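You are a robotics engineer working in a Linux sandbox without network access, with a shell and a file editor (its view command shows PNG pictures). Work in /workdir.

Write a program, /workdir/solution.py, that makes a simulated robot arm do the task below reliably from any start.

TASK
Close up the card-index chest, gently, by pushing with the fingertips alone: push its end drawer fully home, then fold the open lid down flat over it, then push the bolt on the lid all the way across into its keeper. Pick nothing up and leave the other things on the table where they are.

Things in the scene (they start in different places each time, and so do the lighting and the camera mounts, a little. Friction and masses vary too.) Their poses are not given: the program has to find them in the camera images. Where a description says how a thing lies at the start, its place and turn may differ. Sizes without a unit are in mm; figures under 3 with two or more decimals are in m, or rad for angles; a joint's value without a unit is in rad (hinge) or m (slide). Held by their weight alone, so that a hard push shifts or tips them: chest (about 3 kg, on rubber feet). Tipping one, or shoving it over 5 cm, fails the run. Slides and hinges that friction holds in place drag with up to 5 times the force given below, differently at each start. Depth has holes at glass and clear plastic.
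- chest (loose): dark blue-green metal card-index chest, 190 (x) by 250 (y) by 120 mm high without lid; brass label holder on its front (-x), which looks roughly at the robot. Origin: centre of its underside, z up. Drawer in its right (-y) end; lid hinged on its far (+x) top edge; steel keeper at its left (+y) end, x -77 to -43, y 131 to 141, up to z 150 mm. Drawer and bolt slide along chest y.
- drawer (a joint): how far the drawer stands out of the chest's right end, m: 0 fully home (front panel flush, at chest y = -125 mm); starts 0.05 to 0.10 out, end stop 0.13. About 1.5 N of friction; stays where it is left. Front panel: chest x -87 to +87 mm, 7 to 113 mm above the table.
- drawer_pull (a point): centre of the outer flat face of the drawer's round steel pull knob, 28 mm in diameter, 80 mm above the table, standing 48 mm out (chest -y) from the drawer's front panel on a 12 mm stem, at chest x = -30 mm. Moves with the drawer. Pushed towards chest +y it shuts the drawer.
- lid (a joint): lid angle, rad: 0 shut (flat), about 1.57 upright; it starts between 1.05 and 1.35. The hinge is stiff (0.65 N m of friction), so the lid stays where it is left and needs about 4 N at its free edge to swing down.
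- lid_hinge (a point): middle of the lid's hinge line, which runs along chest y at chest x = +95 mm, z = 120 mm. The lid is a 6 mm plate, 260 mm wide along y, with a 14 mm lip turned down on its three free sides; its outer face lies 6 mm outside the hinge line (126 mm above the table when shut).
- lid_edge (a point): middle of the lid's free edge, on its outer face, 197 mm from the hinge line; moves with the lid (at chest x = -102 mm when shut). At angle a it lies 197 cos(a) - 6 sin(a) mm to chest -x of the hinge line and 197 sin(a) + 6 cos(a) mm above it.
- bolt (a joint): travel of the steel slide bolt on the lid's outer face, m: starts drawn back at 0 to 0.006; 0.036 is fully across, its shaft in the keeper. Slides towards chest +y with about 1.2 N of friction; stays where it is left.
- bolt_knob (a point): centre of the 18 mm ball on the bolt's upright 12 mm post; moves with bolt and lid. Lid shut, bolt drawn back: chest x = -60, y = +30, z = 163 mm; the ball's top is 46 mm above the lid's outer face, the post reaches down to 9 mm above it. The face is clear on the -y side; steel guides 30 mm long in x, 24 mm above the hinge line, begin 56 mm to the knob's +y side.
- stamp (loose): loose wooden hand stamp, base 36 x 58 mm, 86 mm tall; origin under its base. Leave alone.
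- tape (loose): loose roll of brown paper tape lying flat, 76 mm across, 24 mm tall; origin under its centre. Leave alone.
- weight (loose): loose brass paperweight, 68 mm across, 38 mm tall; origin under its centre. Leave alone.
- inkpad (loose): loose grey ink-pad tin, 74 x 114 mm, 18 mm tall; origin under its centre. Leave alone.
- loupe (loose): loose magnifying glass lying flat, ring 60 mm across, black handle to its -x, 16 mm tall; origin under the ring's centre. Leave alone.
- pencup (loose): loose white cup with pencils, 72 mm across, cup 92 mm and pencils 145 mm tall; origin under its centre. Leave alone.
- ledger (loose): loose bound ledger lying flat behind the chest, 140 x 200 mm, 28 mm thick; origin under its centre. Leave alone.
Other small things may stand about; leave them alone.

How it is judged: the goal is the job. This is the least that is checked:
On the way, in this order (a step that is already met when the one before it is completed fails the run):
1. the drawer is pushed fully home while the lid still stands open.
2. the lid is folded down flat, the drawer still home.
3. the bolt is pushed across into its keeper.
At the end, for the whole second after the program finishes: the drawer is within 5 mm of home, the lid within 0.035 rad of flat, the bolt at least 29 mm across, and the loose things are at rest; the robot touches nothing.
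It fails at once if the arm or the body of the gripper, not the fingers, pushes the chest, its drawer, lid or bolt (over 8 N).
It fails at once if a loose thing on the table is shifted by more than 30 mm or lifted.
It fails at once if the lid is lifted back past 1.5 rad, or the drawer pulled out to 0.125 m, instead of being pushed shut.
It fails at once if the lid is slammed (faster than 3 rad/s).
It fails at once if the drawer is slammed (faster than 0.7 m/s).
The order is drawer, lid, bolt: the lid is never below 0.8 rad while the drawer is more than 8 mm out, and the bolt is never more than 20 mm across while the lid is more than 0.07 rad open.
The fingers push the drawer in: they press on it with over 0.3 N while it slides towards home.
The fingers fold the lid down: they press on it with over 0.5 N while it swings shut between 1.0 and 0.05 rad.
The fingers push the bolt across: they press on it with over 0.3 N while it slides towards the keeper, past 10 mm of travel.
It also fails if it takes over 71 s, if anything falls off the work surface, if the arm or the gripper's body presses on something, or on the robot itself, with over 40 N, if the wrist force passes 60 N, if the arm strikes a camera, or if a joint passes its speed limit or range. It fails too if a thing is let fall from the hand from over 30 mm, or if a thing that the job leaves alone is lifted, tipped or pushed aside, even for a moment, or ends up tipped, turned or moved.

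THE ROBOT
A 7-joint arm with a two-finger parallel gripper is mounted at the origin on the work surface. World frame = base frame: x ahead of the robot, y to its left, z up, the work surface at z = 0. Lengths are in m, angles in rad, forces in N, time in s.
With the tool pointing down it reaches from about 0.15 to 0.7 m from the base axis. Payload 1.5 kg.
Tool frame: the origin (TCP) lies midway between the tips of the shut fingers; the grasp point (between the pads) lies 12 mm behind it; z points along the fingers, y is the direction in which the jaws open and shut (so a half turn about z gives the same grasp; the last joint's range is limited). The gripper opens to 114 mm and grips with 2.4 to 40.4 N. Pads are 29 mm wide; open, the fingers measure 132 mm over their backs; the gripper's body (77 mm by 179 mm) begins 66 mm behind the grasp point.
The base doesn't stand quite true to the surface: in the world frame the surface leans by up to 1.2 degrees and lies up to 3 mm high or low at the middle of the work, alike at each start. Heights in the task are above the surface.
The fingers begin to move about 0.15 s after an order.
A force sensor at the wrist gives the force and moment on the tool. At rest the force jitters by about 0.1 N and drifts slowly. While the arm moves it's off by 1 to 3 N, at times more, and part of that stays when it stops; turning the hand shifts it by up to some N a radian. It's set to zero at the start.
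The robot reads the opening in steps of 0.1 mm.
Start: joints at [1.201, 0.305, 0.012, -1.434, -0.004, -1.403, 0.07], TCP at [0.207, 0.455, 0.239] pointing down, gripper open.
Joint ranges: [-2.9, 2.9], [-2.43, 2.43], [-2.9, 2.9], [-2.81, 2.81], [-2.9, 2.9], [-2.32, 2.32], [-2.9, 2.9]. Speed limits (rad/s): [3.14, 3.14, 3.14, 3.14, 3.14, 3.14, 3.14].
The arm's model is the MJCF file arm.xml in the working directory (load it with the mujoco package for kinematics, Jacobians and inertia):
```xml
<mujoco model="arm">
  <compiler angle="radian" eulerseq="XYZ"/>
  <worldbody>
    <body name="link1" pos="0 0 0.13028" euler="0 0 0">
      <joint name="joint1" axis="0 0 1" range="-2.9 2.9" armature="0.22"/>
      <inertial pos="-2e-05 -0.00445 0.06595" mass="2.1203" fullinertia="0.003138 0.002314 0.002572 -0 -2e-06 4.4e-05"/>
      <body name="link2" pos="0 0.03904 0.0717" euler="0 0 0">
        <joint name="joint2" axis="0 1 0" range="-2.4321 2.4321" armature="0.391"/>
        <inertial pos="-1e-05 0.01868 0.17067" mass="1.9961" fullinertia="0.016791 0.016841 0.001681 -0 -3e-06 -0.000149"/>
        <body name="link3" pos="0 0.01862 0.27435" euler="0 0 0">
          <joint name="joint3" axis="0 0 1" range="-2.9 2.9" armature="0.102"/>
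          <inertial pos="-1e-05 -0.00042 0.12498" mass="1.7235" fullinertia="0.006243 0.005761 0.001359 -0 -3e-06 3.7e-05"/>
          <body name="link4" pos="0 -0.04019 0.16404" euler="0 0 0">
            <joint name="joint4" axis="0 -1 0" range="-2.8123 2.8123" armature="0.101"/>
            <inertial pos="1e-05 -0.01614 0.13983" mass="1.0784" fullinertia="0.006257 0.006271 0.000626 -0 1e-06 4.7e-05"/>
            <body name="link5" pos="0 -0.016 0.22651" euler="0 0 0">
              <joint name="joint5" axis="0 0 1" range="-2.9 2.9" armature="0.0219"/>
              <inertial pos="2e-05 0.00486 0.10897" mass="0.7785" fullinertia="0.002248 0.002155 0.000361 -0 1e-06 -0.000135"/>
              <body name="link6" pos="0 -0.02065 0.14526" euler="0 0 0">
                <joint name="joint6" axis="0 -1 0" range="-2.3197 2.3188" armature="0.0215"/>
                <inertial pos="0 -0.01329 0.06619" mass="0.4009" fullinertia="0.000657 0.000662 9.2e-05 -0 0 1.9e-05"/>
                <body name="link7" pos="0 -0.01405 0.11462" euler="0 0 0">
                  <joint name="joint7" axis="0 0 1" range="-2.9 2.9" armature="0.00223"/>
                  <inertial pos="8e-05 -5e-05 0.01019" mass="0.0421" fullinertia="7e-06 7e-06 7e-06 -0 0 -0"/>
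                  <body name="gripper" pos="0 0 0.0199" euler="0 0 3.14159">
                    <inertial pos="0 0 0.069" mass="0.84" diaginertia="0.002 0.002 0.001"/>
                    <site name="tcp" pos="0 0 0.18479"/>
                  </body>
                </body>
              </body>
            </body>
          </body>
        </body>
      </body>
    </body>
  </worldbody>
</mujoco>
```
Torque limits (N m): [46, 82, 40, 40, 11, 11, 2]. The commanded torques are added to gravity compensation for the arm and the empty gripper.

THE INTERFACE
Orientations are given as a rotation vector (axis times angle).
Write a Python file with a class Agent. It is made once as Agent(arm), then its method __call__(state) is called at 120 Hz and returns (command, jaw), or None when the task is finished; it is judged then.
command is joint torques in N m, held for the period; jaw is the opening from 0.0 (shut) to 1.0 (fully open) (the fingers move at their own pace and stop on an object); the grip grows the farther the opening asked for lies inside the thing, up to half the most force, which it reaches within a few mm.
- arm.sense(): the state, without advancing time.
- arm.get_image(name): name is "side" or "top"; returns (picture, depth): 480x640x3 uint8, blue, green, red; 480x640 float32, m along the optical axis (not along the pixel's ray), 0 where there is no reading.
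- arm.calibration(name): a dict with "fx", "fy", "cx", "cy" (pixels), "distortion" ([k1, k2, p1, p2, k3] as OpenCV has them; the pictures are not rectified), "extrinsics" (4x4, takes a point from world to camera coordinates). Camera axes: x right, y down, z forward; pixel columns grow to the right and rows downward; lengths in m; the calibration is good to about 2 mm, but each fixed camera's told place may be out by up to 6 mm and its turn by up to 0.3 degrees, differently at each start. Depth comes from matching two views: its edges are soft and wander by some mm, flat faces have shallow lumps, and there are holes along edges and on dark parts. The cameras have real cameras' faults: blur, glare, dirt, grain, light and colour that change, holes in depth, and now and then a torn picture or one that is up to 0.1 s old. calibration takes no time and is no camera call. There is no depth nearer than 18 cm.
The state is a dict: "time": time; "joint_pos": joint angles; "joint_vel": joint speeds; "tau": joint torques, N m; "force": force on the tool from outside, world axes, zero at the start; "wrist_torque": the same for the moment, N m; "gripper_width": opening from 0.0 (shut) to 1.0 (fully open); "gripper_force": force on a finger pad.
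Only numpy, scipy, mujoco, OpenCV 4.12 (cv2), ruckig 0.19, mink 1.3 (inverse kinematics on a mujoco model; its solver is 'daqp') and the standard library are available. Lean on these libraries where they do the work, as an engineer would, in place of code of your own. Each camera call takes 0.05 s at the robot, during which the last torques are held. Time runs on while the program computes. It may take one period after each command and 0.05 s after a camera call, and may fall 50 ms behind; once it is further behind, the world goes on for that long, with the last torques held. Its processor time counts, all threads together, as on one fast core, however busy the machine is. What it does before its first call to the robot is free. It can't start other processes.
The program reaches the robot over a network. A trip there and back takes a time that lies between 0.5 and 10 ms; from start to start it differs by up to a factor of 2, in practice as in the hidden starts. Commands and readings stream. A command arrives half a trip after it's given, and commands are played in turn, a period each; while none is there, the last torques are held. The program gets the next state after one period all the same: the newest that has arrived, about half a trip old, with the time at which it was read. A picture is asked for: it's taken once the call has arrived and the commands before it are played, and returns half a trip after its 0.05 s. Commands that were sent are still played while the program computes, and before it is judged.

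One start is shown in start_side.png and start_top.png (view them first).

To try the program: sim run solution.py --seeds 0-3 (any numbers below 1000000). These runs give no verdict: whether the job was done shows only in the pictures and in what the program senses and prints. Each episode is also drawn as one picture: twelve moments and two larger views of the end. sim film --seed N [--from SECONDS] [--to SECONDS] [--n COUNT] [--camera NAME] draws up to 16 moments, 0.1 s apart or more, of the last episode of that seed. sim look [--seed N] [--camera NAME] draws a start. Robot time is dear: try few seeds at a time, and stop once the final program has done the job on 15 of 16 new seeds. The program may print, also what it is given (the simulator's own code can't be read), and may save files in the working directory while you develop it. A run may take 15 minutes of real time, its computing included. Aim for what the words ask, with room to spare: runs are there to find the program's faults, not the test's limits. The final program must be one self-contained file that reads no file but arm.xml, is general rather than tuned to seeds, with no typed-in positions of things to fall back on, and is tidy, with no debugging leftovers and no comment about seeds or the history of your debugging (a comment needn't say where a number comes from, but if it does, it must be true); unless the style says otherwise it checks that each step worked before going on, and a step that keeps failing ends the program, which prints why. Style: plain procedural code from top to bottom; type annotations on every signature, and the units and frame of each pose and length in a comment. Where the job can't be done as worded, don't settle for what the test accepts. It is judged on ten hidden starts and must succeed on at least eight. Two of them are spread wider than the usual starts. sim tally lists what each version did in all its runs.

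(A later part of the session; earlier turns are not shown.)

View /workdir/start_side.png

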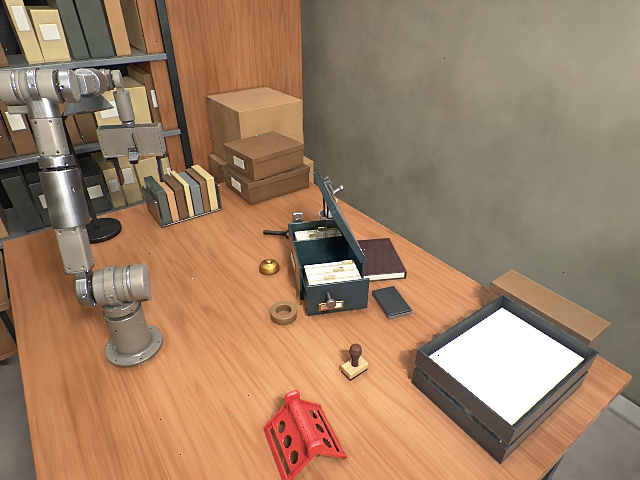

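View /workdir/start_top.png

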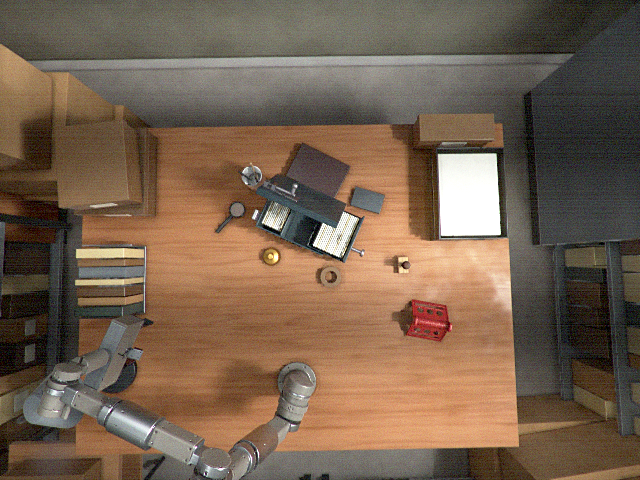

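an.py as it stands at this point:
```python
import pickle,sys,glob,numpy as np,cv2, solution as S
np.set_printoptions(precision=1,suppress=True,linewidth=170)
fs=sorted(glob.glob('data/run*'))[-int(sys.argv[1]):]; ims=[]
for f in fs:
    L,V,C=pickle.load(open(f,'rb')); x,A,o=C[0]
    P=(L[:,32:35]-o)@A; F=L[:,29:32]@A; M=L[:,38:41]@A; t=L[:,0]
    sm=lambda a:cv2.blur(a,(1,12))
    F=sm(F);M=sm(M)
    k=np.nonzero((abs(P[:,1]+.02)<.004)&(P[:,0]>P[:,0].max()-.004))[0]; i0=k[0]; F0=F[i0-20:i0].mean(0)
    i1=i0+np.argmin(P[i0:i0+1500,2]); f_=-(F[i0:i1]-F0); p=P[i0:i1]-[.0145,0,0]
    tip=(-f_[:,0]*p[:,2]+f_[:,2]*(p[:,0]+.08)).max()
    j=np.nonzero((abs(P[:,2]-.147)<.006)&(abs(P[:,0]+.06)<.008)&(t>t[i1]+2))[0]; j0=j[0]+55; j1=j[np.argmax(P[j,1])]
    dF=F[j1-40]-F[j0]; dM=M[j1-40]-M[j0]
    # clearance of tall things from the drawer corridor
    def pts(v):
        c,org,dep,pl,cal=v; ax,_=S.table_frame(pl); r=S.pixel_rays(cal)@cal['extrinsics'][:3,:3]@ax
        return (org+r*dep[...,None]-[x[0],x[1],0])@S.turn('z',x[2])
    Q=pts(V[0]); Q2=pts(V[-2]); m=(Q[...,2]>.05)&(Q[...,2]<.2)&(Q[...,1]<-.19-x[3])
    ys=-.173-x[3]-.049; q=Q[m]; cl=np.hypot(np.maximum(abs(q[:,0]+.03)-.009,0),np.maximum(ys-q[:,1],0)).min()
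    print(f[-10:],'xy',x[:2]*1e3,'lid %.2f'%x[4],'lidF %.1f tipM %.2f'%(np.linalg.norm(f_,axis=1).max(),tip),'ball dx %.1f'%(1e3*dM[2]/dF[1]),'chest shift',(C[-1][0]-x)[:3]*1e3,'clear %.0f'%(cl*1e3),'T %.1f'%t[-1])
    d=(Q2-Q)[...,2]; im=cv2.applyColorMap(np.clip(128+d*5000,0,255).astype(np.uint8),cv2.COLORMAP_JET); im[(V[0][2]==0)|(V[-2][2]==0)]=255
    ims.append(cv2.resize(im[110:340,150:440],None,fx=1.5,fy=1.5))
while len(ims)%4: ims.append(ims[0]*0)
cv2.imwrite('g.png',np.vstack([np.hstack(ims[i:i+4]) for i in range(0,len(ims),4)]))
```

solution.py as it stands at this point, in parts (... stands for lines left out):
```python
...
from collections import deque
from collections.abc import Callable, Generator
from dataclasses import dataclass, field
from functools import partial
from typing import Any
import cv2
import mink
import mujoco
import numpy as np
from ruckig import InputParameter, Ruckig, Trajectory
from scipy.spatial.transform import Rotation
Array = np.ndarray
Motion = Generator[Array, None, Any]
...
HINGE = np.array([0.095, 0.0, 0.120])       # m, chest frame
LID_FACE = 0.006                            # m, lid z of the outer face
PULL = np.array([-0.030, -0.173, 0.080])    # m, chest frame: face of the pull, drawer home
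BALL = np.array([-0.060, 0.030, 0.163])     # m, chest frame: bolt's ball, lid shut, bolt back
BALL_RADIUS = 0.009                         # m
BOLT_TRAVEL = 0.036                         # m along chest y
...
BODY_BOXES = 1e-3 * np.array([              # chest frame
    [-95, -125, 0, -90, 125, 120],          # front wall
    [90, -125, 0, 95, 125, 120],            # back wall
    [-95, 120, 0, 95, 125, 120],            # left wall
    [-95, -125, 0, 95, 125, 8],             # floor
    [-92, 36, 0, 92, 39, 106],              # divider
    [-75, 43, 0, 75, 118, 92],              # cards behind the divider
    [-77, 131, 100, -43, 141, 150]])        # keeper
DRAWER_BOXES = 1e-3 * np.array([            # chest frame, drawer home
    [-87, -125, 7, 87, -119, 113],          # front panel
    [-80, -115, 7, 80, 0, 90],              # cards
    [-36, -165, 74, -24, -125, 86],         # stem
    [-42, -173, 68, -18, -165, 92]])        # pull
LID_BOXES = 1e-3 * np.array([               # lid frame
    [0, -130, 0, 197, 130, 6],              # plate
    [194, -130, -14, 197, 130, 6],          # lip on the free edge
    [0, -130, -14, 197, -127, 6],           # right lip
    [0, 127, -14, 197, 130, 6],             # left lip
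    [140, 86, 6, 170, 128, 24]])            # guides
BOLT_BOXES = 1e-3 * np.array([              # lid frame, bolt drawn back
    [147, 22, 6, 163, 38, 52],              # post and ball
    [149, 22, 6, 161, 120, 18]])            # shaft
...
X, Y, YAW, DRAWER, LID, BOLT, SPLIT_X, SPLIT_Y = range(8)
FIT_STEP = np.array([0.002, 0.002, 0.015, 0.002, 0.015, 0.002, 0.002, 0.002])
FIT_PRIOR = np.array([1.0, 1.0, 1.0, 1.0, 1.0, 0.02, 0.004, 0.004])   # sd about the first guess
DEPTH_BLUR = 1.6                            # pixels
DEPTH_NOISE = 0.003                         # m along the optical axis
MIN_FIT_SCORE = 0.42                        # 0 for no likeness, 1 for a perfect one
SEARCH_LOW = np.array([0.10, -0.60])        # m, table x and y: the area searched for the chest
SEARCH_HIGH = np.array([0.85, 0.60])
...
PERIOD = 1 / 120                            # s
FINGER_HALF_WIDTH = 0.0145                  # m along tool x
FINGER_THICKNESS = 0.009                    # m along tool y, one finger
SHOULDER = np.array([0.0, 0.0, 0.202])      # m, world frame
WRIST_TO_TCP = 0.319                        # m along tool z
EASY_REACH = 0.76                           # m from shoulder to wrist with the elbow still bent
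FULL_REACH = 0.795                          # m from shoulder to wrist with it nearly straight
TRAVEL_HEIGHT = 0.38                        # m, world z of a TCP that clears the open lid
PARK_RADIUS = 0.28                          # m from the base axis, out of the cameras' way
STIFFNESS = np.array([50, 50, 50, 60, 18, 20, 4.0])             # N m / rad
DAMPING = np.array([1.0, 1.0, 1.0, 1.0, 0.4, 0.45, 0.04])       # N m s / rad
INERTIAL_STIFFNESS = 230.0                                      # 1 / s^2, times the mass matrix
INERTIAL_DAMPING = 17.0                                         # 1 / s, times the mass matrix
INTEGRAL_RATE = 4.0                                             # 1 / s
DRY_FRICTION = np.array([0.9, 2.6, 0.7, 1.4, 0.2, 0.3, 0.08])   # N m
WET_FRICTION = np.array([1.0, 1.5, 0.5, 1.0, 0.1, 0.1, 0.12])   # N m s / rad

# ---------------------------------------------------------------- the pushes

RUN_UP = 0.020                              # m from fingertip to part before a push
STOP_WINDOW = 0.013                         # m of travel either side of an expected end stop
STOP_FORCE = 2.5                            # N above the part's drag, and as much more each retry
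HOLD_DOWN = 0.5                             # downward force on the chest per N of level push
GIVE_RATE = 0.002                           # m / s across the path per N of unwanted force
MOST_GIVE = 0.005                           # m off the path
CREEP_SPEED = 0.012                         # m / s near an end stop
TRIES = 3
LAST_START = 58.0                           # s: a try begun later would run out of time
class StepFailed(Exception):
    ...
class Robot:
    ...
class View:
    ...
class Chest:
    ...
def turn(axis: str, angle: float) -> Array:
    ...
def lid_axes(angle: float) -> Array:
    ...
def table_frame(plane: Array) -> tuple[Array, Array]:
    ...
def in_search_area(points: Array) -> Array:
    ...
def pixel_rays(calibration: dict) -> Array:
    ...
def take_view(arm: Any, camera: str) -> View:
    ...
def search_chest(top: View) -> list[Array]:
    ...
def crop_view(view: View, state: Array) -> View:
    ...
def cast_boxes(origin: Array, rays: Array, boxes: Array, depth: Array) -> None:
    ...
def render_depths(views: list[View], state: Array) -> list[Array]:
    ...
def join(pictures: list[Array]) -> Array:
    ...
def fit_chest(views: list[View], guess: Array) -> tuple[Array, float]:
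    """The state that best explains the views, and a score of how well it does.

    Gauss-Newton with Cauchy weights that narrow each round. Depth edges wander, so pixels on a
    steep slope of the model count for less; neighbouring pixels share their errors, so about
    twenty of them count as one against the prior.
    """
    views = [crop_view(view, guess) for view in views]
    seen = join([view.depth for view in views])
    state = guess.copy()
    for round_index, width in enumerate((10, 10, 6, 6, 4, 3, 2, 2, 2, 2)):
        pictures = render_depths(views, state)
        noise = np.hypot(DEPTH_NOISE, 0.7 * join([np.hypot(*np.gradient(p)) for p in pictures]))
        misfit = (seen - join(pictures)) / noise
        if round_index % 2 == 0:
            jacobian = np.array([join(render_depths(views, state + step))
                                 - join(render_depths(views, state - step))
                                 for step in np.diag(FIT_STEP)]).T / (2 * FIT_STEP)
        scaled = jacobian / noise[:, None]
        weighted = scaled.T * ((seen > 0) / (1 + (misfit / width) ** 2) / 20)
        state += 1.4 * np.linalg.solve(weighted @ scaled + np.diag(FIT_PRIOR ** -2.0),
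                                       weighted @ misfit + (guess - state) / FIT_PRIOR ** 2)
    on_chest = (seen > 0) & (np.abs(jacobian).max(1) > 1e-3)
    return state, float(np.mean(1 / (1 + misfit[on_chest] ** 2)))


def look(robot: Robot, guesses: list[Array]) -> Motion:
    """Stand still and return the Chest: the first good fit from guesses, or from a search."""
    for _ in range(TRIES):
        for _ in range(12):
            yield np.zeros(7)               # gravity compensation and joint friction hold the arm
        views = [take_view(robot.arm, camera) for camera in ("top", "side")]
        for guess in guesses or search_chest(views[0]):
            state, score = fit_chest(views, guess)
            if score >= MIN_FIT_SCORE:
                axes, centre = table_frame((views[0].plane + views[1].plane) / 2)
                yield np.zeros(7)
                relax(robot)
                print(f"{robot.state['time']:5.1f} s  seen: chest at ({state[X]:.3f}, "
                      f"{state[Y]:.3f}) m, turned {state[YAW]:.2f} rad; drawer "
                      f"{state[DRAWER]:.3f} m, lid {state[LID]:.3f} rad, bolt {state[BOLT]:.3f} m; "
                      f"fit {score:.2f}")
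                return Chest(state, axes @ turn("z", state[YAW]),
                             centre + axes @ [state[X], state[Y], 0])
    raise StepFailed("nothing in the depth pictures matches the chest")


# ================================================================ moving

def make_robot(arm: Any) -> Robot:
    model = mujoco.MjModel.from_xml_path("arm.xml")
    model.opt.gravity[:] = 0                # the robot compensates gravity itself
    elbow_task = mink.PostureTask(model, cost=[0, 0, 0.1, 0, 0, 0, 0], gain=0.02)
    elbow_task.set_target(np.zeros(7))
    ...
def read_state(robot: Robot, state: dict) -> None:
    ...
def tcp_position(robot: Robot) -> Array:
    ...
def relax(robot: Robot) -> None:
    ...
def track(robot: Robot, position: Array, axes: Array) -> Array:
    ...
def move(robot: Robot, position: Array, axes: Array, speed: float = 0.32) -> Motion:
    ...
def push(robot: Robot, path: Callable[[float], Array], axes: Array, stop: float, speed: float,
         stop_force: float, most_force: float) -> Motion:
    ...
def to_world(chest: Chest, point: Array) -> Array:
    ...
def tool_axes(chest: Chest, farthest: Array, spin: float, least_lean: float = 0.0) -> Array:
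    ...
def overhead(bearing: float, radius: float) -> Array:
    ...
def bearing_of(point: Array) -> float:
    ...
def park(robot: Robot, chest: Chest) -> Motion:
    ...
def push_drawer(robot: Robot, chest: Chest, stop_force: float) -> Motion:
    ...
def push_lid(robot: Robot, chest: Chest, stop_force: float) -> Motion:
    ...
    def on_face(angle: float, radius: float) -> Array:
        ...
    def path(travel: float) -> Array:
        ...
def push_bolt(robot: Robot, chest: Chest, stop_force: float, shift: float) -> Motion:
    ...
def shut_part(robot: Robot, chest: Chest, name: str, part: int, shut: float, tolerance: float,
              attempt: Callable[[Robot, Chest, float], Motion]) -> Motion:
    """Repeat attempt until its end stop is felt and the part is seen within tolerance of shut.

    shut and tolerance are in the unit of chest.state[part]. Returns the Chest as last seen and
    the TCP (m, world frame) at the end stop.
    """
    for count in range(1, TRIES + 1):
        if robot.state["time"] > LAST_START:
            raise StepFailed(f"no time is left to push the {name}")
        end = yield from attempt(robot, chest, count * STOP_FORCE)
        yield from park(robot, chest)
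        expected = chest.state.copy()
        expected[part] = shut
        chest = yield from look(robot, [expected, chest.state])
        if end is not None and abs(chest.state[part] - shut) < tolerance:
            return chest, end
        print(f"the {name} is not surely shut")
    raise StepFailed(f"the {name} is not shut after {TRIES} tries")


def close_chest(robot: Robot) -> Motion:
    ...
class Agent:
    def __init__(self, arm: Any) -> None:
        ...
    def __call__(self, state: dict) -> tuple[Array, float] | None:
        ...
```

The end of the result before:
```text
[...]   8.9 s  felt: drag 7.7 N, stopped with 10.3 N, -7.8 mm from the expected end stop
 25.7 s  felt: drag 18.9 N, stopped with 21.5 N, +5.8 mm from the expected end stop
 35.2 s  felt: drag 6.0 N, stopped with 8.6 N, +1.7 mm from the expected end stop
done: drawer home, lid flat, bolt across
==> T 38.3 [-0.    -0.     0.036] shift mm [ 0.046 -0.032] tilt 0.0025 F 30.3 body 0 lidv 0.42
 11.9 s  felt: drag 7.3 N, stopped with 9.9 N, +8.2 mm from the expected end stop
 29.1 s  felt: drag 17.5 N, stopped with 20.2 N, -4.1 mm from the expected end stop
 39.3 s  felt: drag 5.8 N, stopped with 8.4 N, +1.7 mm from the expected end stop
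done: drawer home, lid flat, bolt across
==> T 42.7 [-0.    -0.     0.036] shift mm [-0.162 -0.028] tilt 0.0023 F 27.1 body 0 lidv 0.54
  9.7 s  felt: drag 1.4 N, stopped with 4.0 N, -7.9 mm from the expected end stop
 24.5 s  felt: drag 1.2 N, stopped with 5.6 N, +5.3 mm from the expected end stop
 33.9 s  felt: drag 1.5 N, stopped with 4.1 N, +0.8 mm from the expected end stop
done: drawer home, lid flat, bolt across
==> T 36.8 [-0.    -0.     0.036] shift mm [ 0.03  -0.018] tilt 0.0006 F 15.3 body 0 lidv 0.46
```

```bash
cd /workdir; cat solution.py tail.py > dev.py; rm g.png; python - <<'E'
s=open('an.py').read()
s=s.replace("k=np.nonzero((abs(P[:,1]+.02)<.004)&(P[:,0]>P[:,0].max()-.004))[0]; i0=k[0];","i0=np.argmax(P[:,0]*(abs(P[:,1]+.02)<.03))+25;")
s=s.replace("(abs(P[:,2]-.147)<.006)&(abs(P[:,0]+.06)<.008)","(abs(P[:,2]-.146)<.008)&(abs(P[:,0]+.06)<.012)")
open('an.py','w').write(s)
E
for s in 1 3-4 7-9; do sim run dev.py --seeds $s | grep -v drawn; done; python an.py 6
```

View /workdir/g.png

```text
seed 1: ran (40.58 s, 1.43 s of it while the program computed)
  peaks (forces smoothed over 0.04 s; joint_speed as a share of its limit): {'wrist_N': 8.93, 'joint_speed': 0.6}
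  printed:
      1.0 s  seen: chest at (0.424, 0.179) m, turned 0.65 rad; drawer 0.087 m, lid 1.239 rad, bolt 0.003 m; fit 0.56
     11.2 s  felt: drag 6.2 N, stopped with 8.7 N, -2.2 mm from the expected end stop
     17.3 s  seen: chest at (0.424, 0.179) m, turned 0.65 rad; drawer -0.002 m, lid 1.236 rad, bolt 0.005 m; fit 0.55
     26.9 s  felt: drag 4.0 N, stopped with 6.6 N, -3.4 mm from the expected end stop
     30.2 s  seen: chest at (0.424, 0.182) m, turned 0.65 rad; drawer 0.004 m, lid -0.001 rad, bolt 0.005 m; fit 0.61
     36.2 s  felt: drag 2.9 N, stopped with 5.4 N, -2.7 mm from the expected end stop
     39.3 s  seen: chest at (0.424, 0.181) m, turned 0.65 rad; drawer 0.001 m, lid 0.000 rad, bolt 0.036 m; fit 0.62
    done: drawer home, lid flat, bolt across
    data/run_1799223854225.pkl
1 run
seed 3: ran (42.34 s, 1.27 s of it while the program computed)
  peaks (forces smoothed over 0.04 s; joint_speed as a share of its limit): {'wrist_N': 10.28, 'joint_speed': 0.54}
  printed:
      1.0 s  seen: chest at (0.584, 0.022) m, turned 0.28 rad; drawer 0.059 m, lid 1.242 rad, bolt 0.005 m; fit 0.55
     11.4 s  felt: drag 7.2 N, stopped with 9.7 N, +3.6 mm from the expected end stop
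     17.7 s  seen: chest at (0.584, 0.022) m, turned 0.28 rad; drawer -0.002 m, lid 1.248 rad, bolt 0.004 m; fit 0.55
     27.9 s  felt: drag 3.8 N, stopped with 6.4 N, -1.5 mm from the expected end stop
     31.4 s  seen: chest at (0.584, 0.023) m, turned 0.28 rad; drawer -0.001 m, lid -0.001 rad, bolt 0.004 m; fit 0.63
     37.6 s  felt: drag 1.5 N, stopped with 4.0 N, -1.7 mm from the expected end stop
     41.0 s  seen: chest at (0.584, 0.022) m, turned 0.28 rad; drawer -0.001 m, lid -0.000 rad, bolt 0.036 m; fit 0.63
    done: drawer home, lid flat, bolt across
    data/run_1799223987341.pkl
seed 4: ran (39.78 s, 1.05 s of it while the program computed)
  peaks (forces smoothed over 0.04 s; joint_speed as a share of its limit): {'wrist_N': 8.92, 'joint_speed': 0.51}
  printed:
      0.9 s  seen: chest at (0.499, 0.094) m, turned 0.05 rad; drawer 0.076 m, lid 1.124 rad, bolt 0.004 m; fit 0.55
     11.2 s  felt: drag 5.7 N, stopped with 8.3 N, +2.1 mm from the expected end stop
     16.7 s  seen: chest at (0.499, 0.094) m, turned 0.05 rad; drawer -0.002 m, lid 1.124 rad, bolt 0.009 m; fit 0.56
     25.8 s  felt: drag 2.8 N, stopped with 5.3 N, -1.9 mm from the expected end stop
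     29.1 s  seen: chest at (0.500, 0.096) m, turned 0.05 rad; drawer 0.002 m, lid -0.004 rad, bolt 0.006 m; fit 0.63
     35.3 s  felt: drag 3.2 N, stopped with 5.7 N, -2.1 mm from the expected end stop
     38.5 s  seen: chest at (0.499, 0.096) m, turned 0.05 rad; drawer 0.001 m, lid -0.002 rad, bolt 0.035 m; fit 0.64
    done: drawer home, lid flat, bolt across
    data/run_1799223978487.pkl
2 run
seed 7: ran (39.55 s, 1.0 s of it while the program computed)
  peaks (forces smoothed over 0.04 s; joint_speed as a share of its limit): {'wrist_N': 6.53, 'joint_speed': 0.57}
  printed:
      0.8 s  seen: chest at (0.491, 0.230) m, turned 0.02 rad; drawer 0.082 m, lid 1.111 rad, bolt 0.001 m; fit 0.56
     10.8 s  felt: drag 1.8 N, stopped with 4.3 N, +1.5 mm from the expected end stop
     15.8 s  seen: chest at (0.491, 0.230) m, turned 0.02 rad; drawer -0.002 m, lid 1.116 rad, bolt 0.002 m; fit 0.57
     25.4 s  felt: drag 3.5 N, stopped with 6.0 N, +1.7 mm from the expected end stop
     28.7 s  seen: chest at (0.492, 0.232) m, turned 0.01 rad; drawer -0.000 m, lid -0.002 rad, bolt 0.003 m; fit 0.65
     34.9 s  felt: drag 2.3 N, stopped with 4.8 N, -1.7 mm from the expected end stop
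     38.2 s  seen: chest at (0.492, 0.232) m, turned 0.02 rad; drawer 0.001 m, lid -0.003 rad, bolt 0.035 m; fit 0.63
    done: drawer home, lid flat, bolt across
    data/run_1799224112082.pkl
seed 8: ran (39.44 s, 1.37 s of it while the program computed)
  peaks (forces smoothed over 0.04 s; joint_speed as a share of its limit): {'wrist_N': 8.08, 'joint_speed': 0.58}
  printed:
      0.9 s  seen: chest at (0.397, 0.253) m, turned 0.61 rad; drawer 0.065 m, lid 1.082 rad, bolt 0.001 m; fit 0.54
     10.8 s  felt: drag 5.0 N, stopped with 7.5 N, +5.2 mm from the expected end stop
     16.6 s  seen: chest at (0.397, 0.254) m, turned 0.61 rad; drawer -0.001 m, lid 1.078 rad, bolt 0.001 m; fit 0.56
     25.4 s  felt: drag 3.7 N, stopped with 6.3 N, -2.3 mm from the expected end stop
     28.7 s  seen: chest at (0.398, 0.255) m, turned 0.61 rad; drawer -0.000 m, lid 0.001 rad, bolt 0.007 m; fit 0.62
     35.0 s  felt: drag 5.2 N, stopped with 7.8 N, -0.4 mm from the expected end stop
     38.1 s  seen: chest at (0.397, 0.255) m, turned 0.61 rad; drawer -0.000 m, lid 0.002 rad, bolt 0.037 m; fit 0.63
    done: drawer home, lid flat, bolt across
    data/run_1799224112893.pkl
seed 9: ran (40.53 s, 1.43 s of it while the program computed)
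  peaks (forces smoothed over 0.04 s; joint_speed as a share of its limit): {'wrist_N': 6.44, 'joint_speed': 0.51}
  printed:
      1.0 s  seen: chest at (0.515, -0.019) m, turned 0.20 rad; drawer 0.089 m, lid 1.112 rad, bolt 0.002 m; fit 0.58
     11.4 s  felt: drag 3.1 N, stopped with 5.6 N, -4.5 mm from the expected end stop
     17.6 s  seen: chest at (0.515, -0.019) m, turned 0.20 rad; drawer -0.001 m, lid 1.112 rad, bolt -0.000 m; fit 0.56
     26.4 s  felt: drag 4.1 N, stopped with 6.7 N, -6.3 mm from the expected end stop
     29.8 s  seen: chest at (0.515, -0.018) m, turned 0.20 rad; drawer 0.002 m, lid 0.007 rad, bolt -0.002 m; fit 0.64
     35.9 s  felt: drag 2.4 N, stopped with 4.9 N, -1.4 mm from the expected end stop
     39.2 s  seen: chest at (0.515, -0.018) m, turned 0.20 rad; drawer 0.003 m, lid 0.008 rad, bolt 0.038 m; fit 0.64
    done: drawer home, lid flat, bolt across
    data/run_1799224116177.pkl
3 run
854225.pkl xy [423.9 179.4] lid 1.24 lidF 7.7 tipM 0.38 ball dx -3.6 chest shift [ 0.4  1.7 -1.1] clear 70 T 39.3
978487.pkl xy [498.8  94.1] lid 1.12 lidF 6.7 tipM 0.41 ball dx -1.9 chest shift [ 0.2  1.8 -5. ] clear 295 T 38.5
987341.pkl xy [584.3  21.8] lid 1.24 lidF 8.4 tipM 0.56 ball dx 0.5 chest shift [ 0.1  0.6 -1.2] clear 205 T 41.0
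112082.pkl xy [490.6 230.2] lid 1.11 lidF 7.2 tipM 0.28 ball dx 6.1 chest shift [ 1.3  1.9 -3.9] clear 385 T 38.2
112893.pkl xy [397.2 253.2] lid 1.08 lidF 8.1 tipM 0.41 ball dx -0.8 chest shift [0.3 1.5 1.4] clear 389 T 38.1
116177.pkl xy [515.1 -19.1] lid 1.11 lidF 6.9 tipM 0.23 ball dx -5.3 chest shift [-0.1  1.4  1. ] clear 79 T 39.2
```

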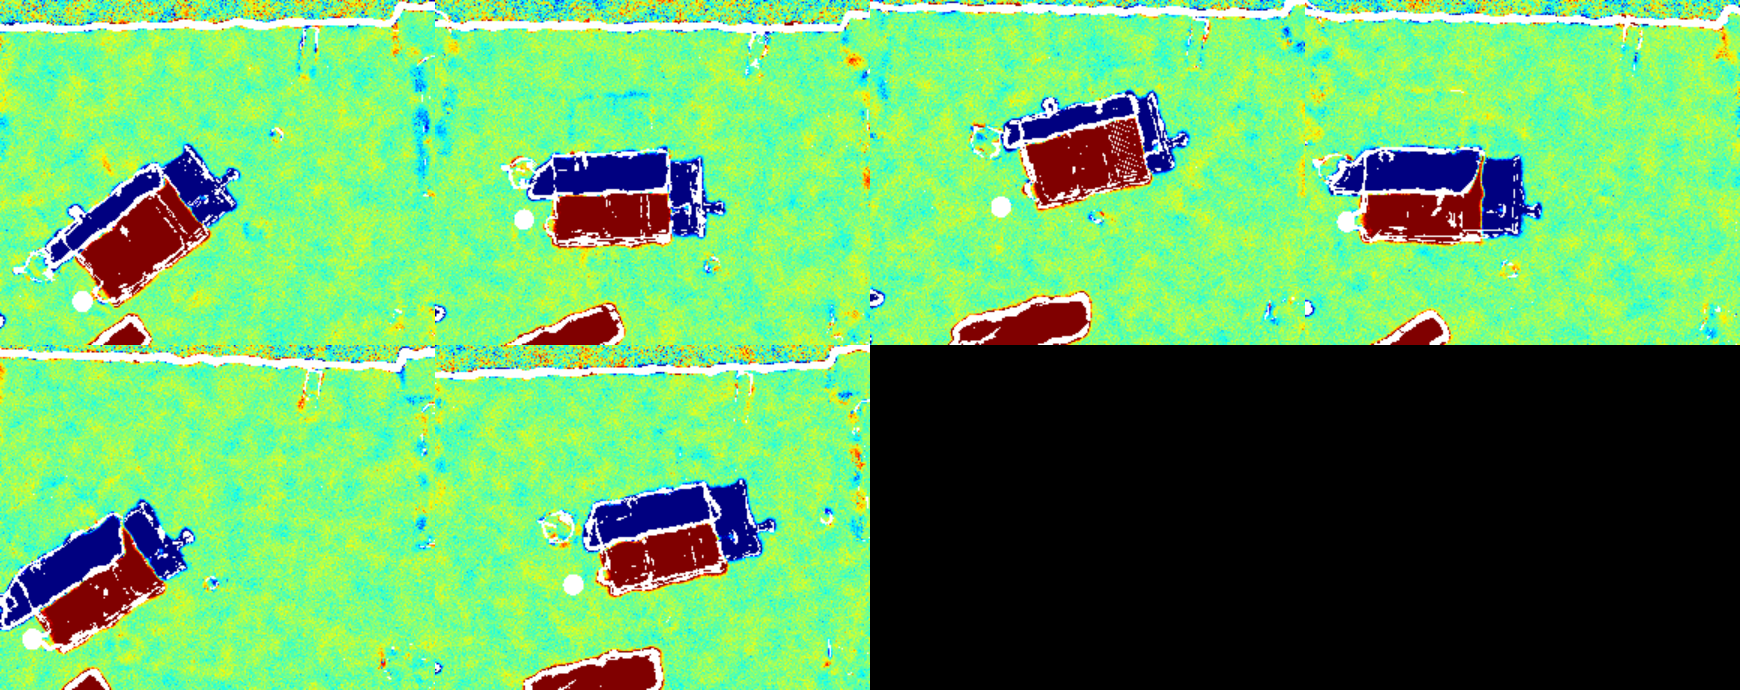

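```bash
cd /workdir; python - <<'E'
s=open('solution.py').read()
def rep(a,b):
    global s
    assert s.count(a)==1,a
    s=s.replace(a,b)
def between(a,b,new):
    global s
    i=s.index(a); j=s.index(b,i); s=s[:i]+new+s[j:]
rep("STOP_WINDOW = 0.013","STOP_WINDOW = 0.016")
between("def look(","# ================================================================ moving",'''def look(robot: Robot, guesses: list[Array]) -> Motion:
    """Stand still and return the Chest that fits best, starting from guesses or from a search."""
    for _ in range(TRIES):
        for _ in range(12):
            yield np.zeros(7)               # gravity compensation and joint friction hold the arm
        views = [take_view(robot.arm, camera) for camera in ("top", "side")]
        fits = [fit_chest(views, guess) for guess in guesses or search_chest(views[0])]
        state, score = max(fits, key=lambda fit: fit[1])
        if score >= MIN_FIT_SCORE:
            break
    else:
        raise StepFailed("nothing in the depth pictures matches the chest")
    yield np.zeros(7)                       # brings a fresh reading
    relax(robot)
    print(f"{robot.state['time']:5.1f} s  seen: chest at ({state[X]:.3f}, {state[Y]:.3f}) m, "
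          f"turned {state[YAW]:.2f} rad; drawer {state[DRAWER]:.3f} m, lid {state[LID]:.3f} rad, "
          f"bolt {state[BOLT]:.3f} m; fit {score:.2f}")
    axes, centre = table_frame((views[0].plane + views[1].plane) / 2)
    return Chest(state, axes @ turn("z", state[YAW]), centre + axes @ [state[X], state[Y], 0])


''')
rep('''        chest = yield from look(robot, [expected, chest.state])
''','''        guesses = np.linspace(expected, chest.state, 2 if end is not None else 5)
        chest = yield from look(robot, list(guesses))
''')
rep('''    on_chest = (seen > 0) & (np.abs(jacobian).max(1) > 1e-3)
    return state, float(np.mean(1 / (1 + misfit[on_chest] ** 2)))''','''    on_chest = (seen > 0) & (np.abs(jacobian).max(1) > 1e-3)
    return state, float(np.sum(1 / (1 + misfit[on_chest] ** 2)) / max(on_chest.sum(), 1000))''')
open('solution.py','w').write(s)
E
cat > basin.py <<'E'
import solution as S, numpy as np, pickle, glob
np.set_printoptions(precision=3,suppress=True,linewidth=170); rng=np.random.default_rng(0)
class A:
    def __init__(s,d): s.d=d; s.k=0
    def get_image(s,c): s.k+=1; return s.d[c][s.k%3]
    def calibration(s,c): return s.d[c+'_cal']
for f in sorted(glob.glob('data/cap*')):
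    a=A(pickle.load(open(f,'rb'))); V=[S.take_view(a,c) for c in ('top','side')]; R=[S.fit_chest(V,g) for g in S.search_chest(V[0])]; x=R[0][0]; E=[]
    for k in range(4):
        g=x.copy(); g[6:]=0; g[:5]+=rng.choice([-1,1],5)*[.02,.02,.08,.025,.12]; E.append(abs(S.fit_chest(V,g)[0]-x)[:5])
    print([round(r[1],2) for r in R],abs(max(R,key=lambda r:r[1])[0]-x)[:5],np.max(E,0))
print('after each step: fit from the shut guess, and from the not-shut guess')
for f in sorted(glob.glob('data/run*'))[-6:]:
    L,V,C=pickle.load(open(f,'rb')); out=''
    for k,(part,shut) in enumerate(((3,0),(4,0),(5,.036))):
        for n in (k+1,k):
            W=[S.View(o,S.pixel_rays(cal)@cal['extrinsics'][:3,:3]@S.table_frame(pl)[0],d,pl) for c,o,d,pl,cal in V[2*n:2*n+2]]
            e=C[k][0].copy(); e[part]=shut; r=[S.fit_chest(W,g) for g in (e,C[k][0])]; b=max(r,key=lambda r:r[1])
            out+=' %s %.3f'%('after' if n>k else 'before',b[0][part])
        out+=' |'
    print(out)
E
export OMP_NUM_THREADS=1; python basin.py; python mock.py | grep '==>'; awk 'length>100' solution.py; sed -n '/= the job/,$p' solution.py
```

```text
[0.56, 0.43, 0.33] [0. 0. 0. 0. 0.] [0.001 0.    0.018 0.002 0.002]
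[0.54, 0.53, 0.52] [0. 0. 0. 0. 0.] [0.007 0.004 0.002 0.013 0.009]
[0.55, 0.51, 0.33] [0. 0. 0. 0. 0.] [0.004 0.003 0.036 0.001 0.03 ]
[0.53, 0.53, 0.49] [0. 0. 0. 0. 0.] [0.011 0.006 0.007 0.014 0.004]
[0.56, 0.52, 0.41] [0. 0. 0. 0. 0.] [0.005 0.005 0.006 0.001 0.019]
[0.54, 0.52, 0.34] [0. 0. 0. 0. 0.] [0.004 0.001 0.015 0.004 0.009]
[0.56, 0.44, 0.34] [0. 0. 0. 0. 0.] [0.004 0.006 0.064 0.    0.081]
[0.55, 0.54, 0.55] [0. 0. 0. 0. 0.] [0.    0.    0.001 0.    0.   ]
[0.58, 0.57, 0.56] [0. 0. 0. 0. 0.] [0.    0.    0.001 0.    0.001]
[0.57, 0.38, 0.38] [0. 0. 0. 0. 0.] [0.001 0.004 0.023 0.001 0.076]
[0.57, 0.5, 0.31] [0. 0. 0. 0. 0.] [0.005 0.002 0.04  0.001 0.032]
[0.55, 0.54, 0.33] [0. 0. 0. 0. 0.] [0.001 0.001 0.002 0.001 0.027]
after each step: fit from the shut guess, and from the not-shut guess
 after -0.002 before 0.087 | after -0.001 before 1.236 | after 0.036 before 0.006 |
 after -0.002 before 0.076 | after -0.004 before 1.124 | after 0.035 before 0.006 |
 after -0.002 before 0.059 | after -0.001 before 1.247 | after 0.036 before 0.004 |
 after -0.002 before 0.082 | after -0.002 before 1.115 | after 0.035 before 0.003 |
 after -0.001 before 0.065 | after 0.001 before 1.078 | after 0.037 before 0.007 |
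 after -0.001 before 0.090 | after 0.007 before 1.112 | after 0.038 before -0.002 |
==> T 43.0 [-0.    -0.     0.036] shift mm [-0.038 -0.115] tilt 0.0023 F 34.7 body 0 lidv 0.56
==> T 38.5 [-0.    -0.     0.036] shift mm [ 0.053 -0.03 ] tilt 0.0024 F 34.6 body 0 lidv 0.42
==> T 43.1 [-0.    -0.     0.036] shift mm [-0.198  0.02 ] tilt 0.0023 F 29.7 body 0 lidv 0.54
==> T 37.2 [ 0.    -0.     0.036] shift mm [-0.042  0.039] tilt 0.0006 F 6.5 body 0 lidv 0.46
# ================================================================ the job

# Each of the three pushes takes the stop_force (N) of push() and returns the TCP (m, world frame)
# at which it felt the end stop, or None if it felt none.

def push_drawer(robot: Robot, chest: Chest, stop_force: float) -> Motion:
    """Push the pull with the fingers' narrow side, which keeps the hand's body off the lid."""
    stroke = max(chest.state[DRAWER], 0.0) + RUN_UP                     # m along chest y
    start = to_world(chest, PULL + [0, -FINGER_HALF_WIDTH - stroke, -0.006])
    along, lift = chest.axes[:, 1], 0.09 * chest.axes[:, 2]             # lift: m, world frame
    axes = tool_axes(chest, start + lift, np.pi / 2)
    gate = overhead(bearing_of(start), 0.36)
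    yield from move(robot, gate, axes)
    yield from move(robot, start + lift, axes)
    yield from move(robot, start, axes, 0.12)
    felt = yield from push(robot, lambda travel: start + travel * along, axes, stroke,
                           speed=0.035, stop_force=stop_force, most_force=12.0)
    end = tcp_position(robot)
    yield from move(robot, end - 0.03 * along, axes, 0.08)
    yield from move(robot, end - 0.03 * along + lift, axes)
    yield from move(robot, gate, axes)
    return end if felt else None


def push_lid(robot: Robot, chest: Chest, stop_force: float) -> Motion:
    """Swing the lid down with the fingertips on its outer face, beside the bolt.

    A square push on a stiff, steep lid could tip the chest. So the fingertips also slide towards
    the hinge as they go, and their friction holds the chest down.
    """
    outer, inner = 0.183, 0.145             # m, lid x of the fingertips at the start and the end
    side = -0.020                           # m, lid y of the fingertips
    first = chest.state[LID] + RUN_UP / outer                           # rad, lid angle
    last_slide = min(0.5, first - 0.3)      # rad, lid angle at which the sliding ends

    def on_face(angle: float, radius: float) -> Array:
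        """The point (m, world frame) of the face at lid x = radius (m) and this angle (rad)."""
        return to_world(chest, HINGE + lid_axes(angle) @ [radius, side, LID_FACE])

    above = on_face(first, 0.235)
    axes = tool_axes(chest, above + FINGER_HALF_WIDTH * chest.axes[:, 0], 0.0, 0.15)
    edge_to_tcp = FINGER_HALF_WIDTH * axes[:, 0]                        # m, world frame

    def path(travel: float) -> Array:
        """The TCP (m, world frame) after travel (m), measured on the arc of radius inner."""
        angle = first - travel / inner
        return on_face(angle, np.interp(angle, [last_slide, first], [inner, outer])) + edge_to_tcp

    yield from move(robot, above + edge_to_tcp, axes)
    yield from move(robot, path(0.0), axes, 0.1)
    felt = yield from push(robot, path, axes, first * inner,
                           speed=0.032, stop_force=stop_force, most_force=34.0)
    end = tcp_position(robot)
    back, _, up = (end - to_world(chest, HINGE)) @ chest.axes           # m from the hinge
    outwards = chest.axes @ lid_axes(np.arctan2(up, -back))[2]
    yield from move(robot, end + 0.025 * outwards, axes, 0.1)
    yield from move(robot, end + 0.025 * outwards + 0.06 * chest.axes[:, 2], axes)
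    return end if felt else None


def push_bolt(robot: Robot, chest: Chest, stop_force: float, shift: float) -> Motion:
    """Push the ball with the flat back of a finger.

    shift (m along chest y) is how far the chest was felt to lie from where it is seen.
    """
    stroke = BOLT_TRAVEL + RUN_UP                                       # m along chest y
    start = to_world(chest, BALL + [0, shift - BALL_RADIUS - FINGER_THICKNESS - RUN_UP, -0.016])
    along, lift = chest.axes[:, 1], 0.06 * chest.axes[:, 2]             # lift: m, world frame
    axes = tool_axes(chest, start + lift, 0.0)
    yield from move(robot, start + lift, axes)
    yield from move(robot, start, axes, 0.1)
    felt = yield from push(robot, lambda travel: start + travel * along, axes, stroke,
                           speed=0.02, stop_force=stop_force, most_force=11.0)
    end = tcp_position(robot)
    yield from move(robot, end - 0.02 * along, axes, 0.08)
    yield from move(robot, end - 0.02 * along + lift, axes)
    return end if felt else None


def shut_part(robot: Robot, chest: Chest, name: str, part: int, shut: float, tolerance: float,
              attempt: Callable[[Robot, Chest, float], Motion]) -> Motion:
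    """Repeat attempt until its end stop is felt and the part is seen within tolerance of shut.

    shut and tolerance are in the unit of chest.state[part]. Returns the Chest as last seen and
    the TCP (m, world frame) at the end stop.
    """
    for count in range(1, TRIES + 1):
        if robot.state["time"] > LAST_START:
            raise StepFailed(f"no time is left to push the {name}")
        end = yield from attempt(robot, chest, count * STOP_FORCE)
        yield from park(robot, chest)
        expected = chest.state.copy()
        expected[part] = shut
        guesses = np.linspace(expected, chest.state, 2 if end is not None else 5)
        chest = yield from look(robot, list(guesses))
        if end is not None and abs(chest.state[part] - shut) < tolerance:
            return chest, end
        print(f"the {name} is not surely shut")
    raise StepFailed(f"the {name} is not shut after {TRIES} tries")


def close_chest(robot: Robot) -> Motion:
    """The whole job."""
    try:
        chest = yield from look(robot, [])
        start_axes = robot.data.site("tcp").xmat.reshape(3, 3).copy()
        yield from move(robot, overhead(bearing_of(tcp_position(robot)), 0.44), start_axes)
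        chest, end = yield from shut_part(robot, chest, "drawer", DRAWER, 0.0, 0.006, push_drawer)
        shift = (end - to_world(chest, PULL)) @ chest.axes[:, 1] + FINGER_HALF_WIDTH    # m, chest y
        chest, _ = yield from shut_part(robot, chest, "lid", LID, 0.0, 0.035, push_lid)
        yield from shut_part(robot, chest, "bolt", BOLT, BOLT_TRAVEL, 0.007,
                             partial(push_bolt, shift=shift))
        print("done: drawer home, lid flat, bolt across")
    except StepFailed as reason:
        print(f"gave up: {reason}")
        for _ in range(12):
            yield np.zeros(7)


class Agent:
    def __init__(self, arm: Any) -> None:
        cv2.setNumThreads(1)
        self.robot = make_robot(arm)
        self.job = close_chest(self.robot)

    def __call__(self, state: dict) -> tuple[Array, float] | None:
        read_state(self.robot, state)
        torques = next(self.job, None)
        return None if torques is None else (torques, 0.0)              # the jaws stay shut
```

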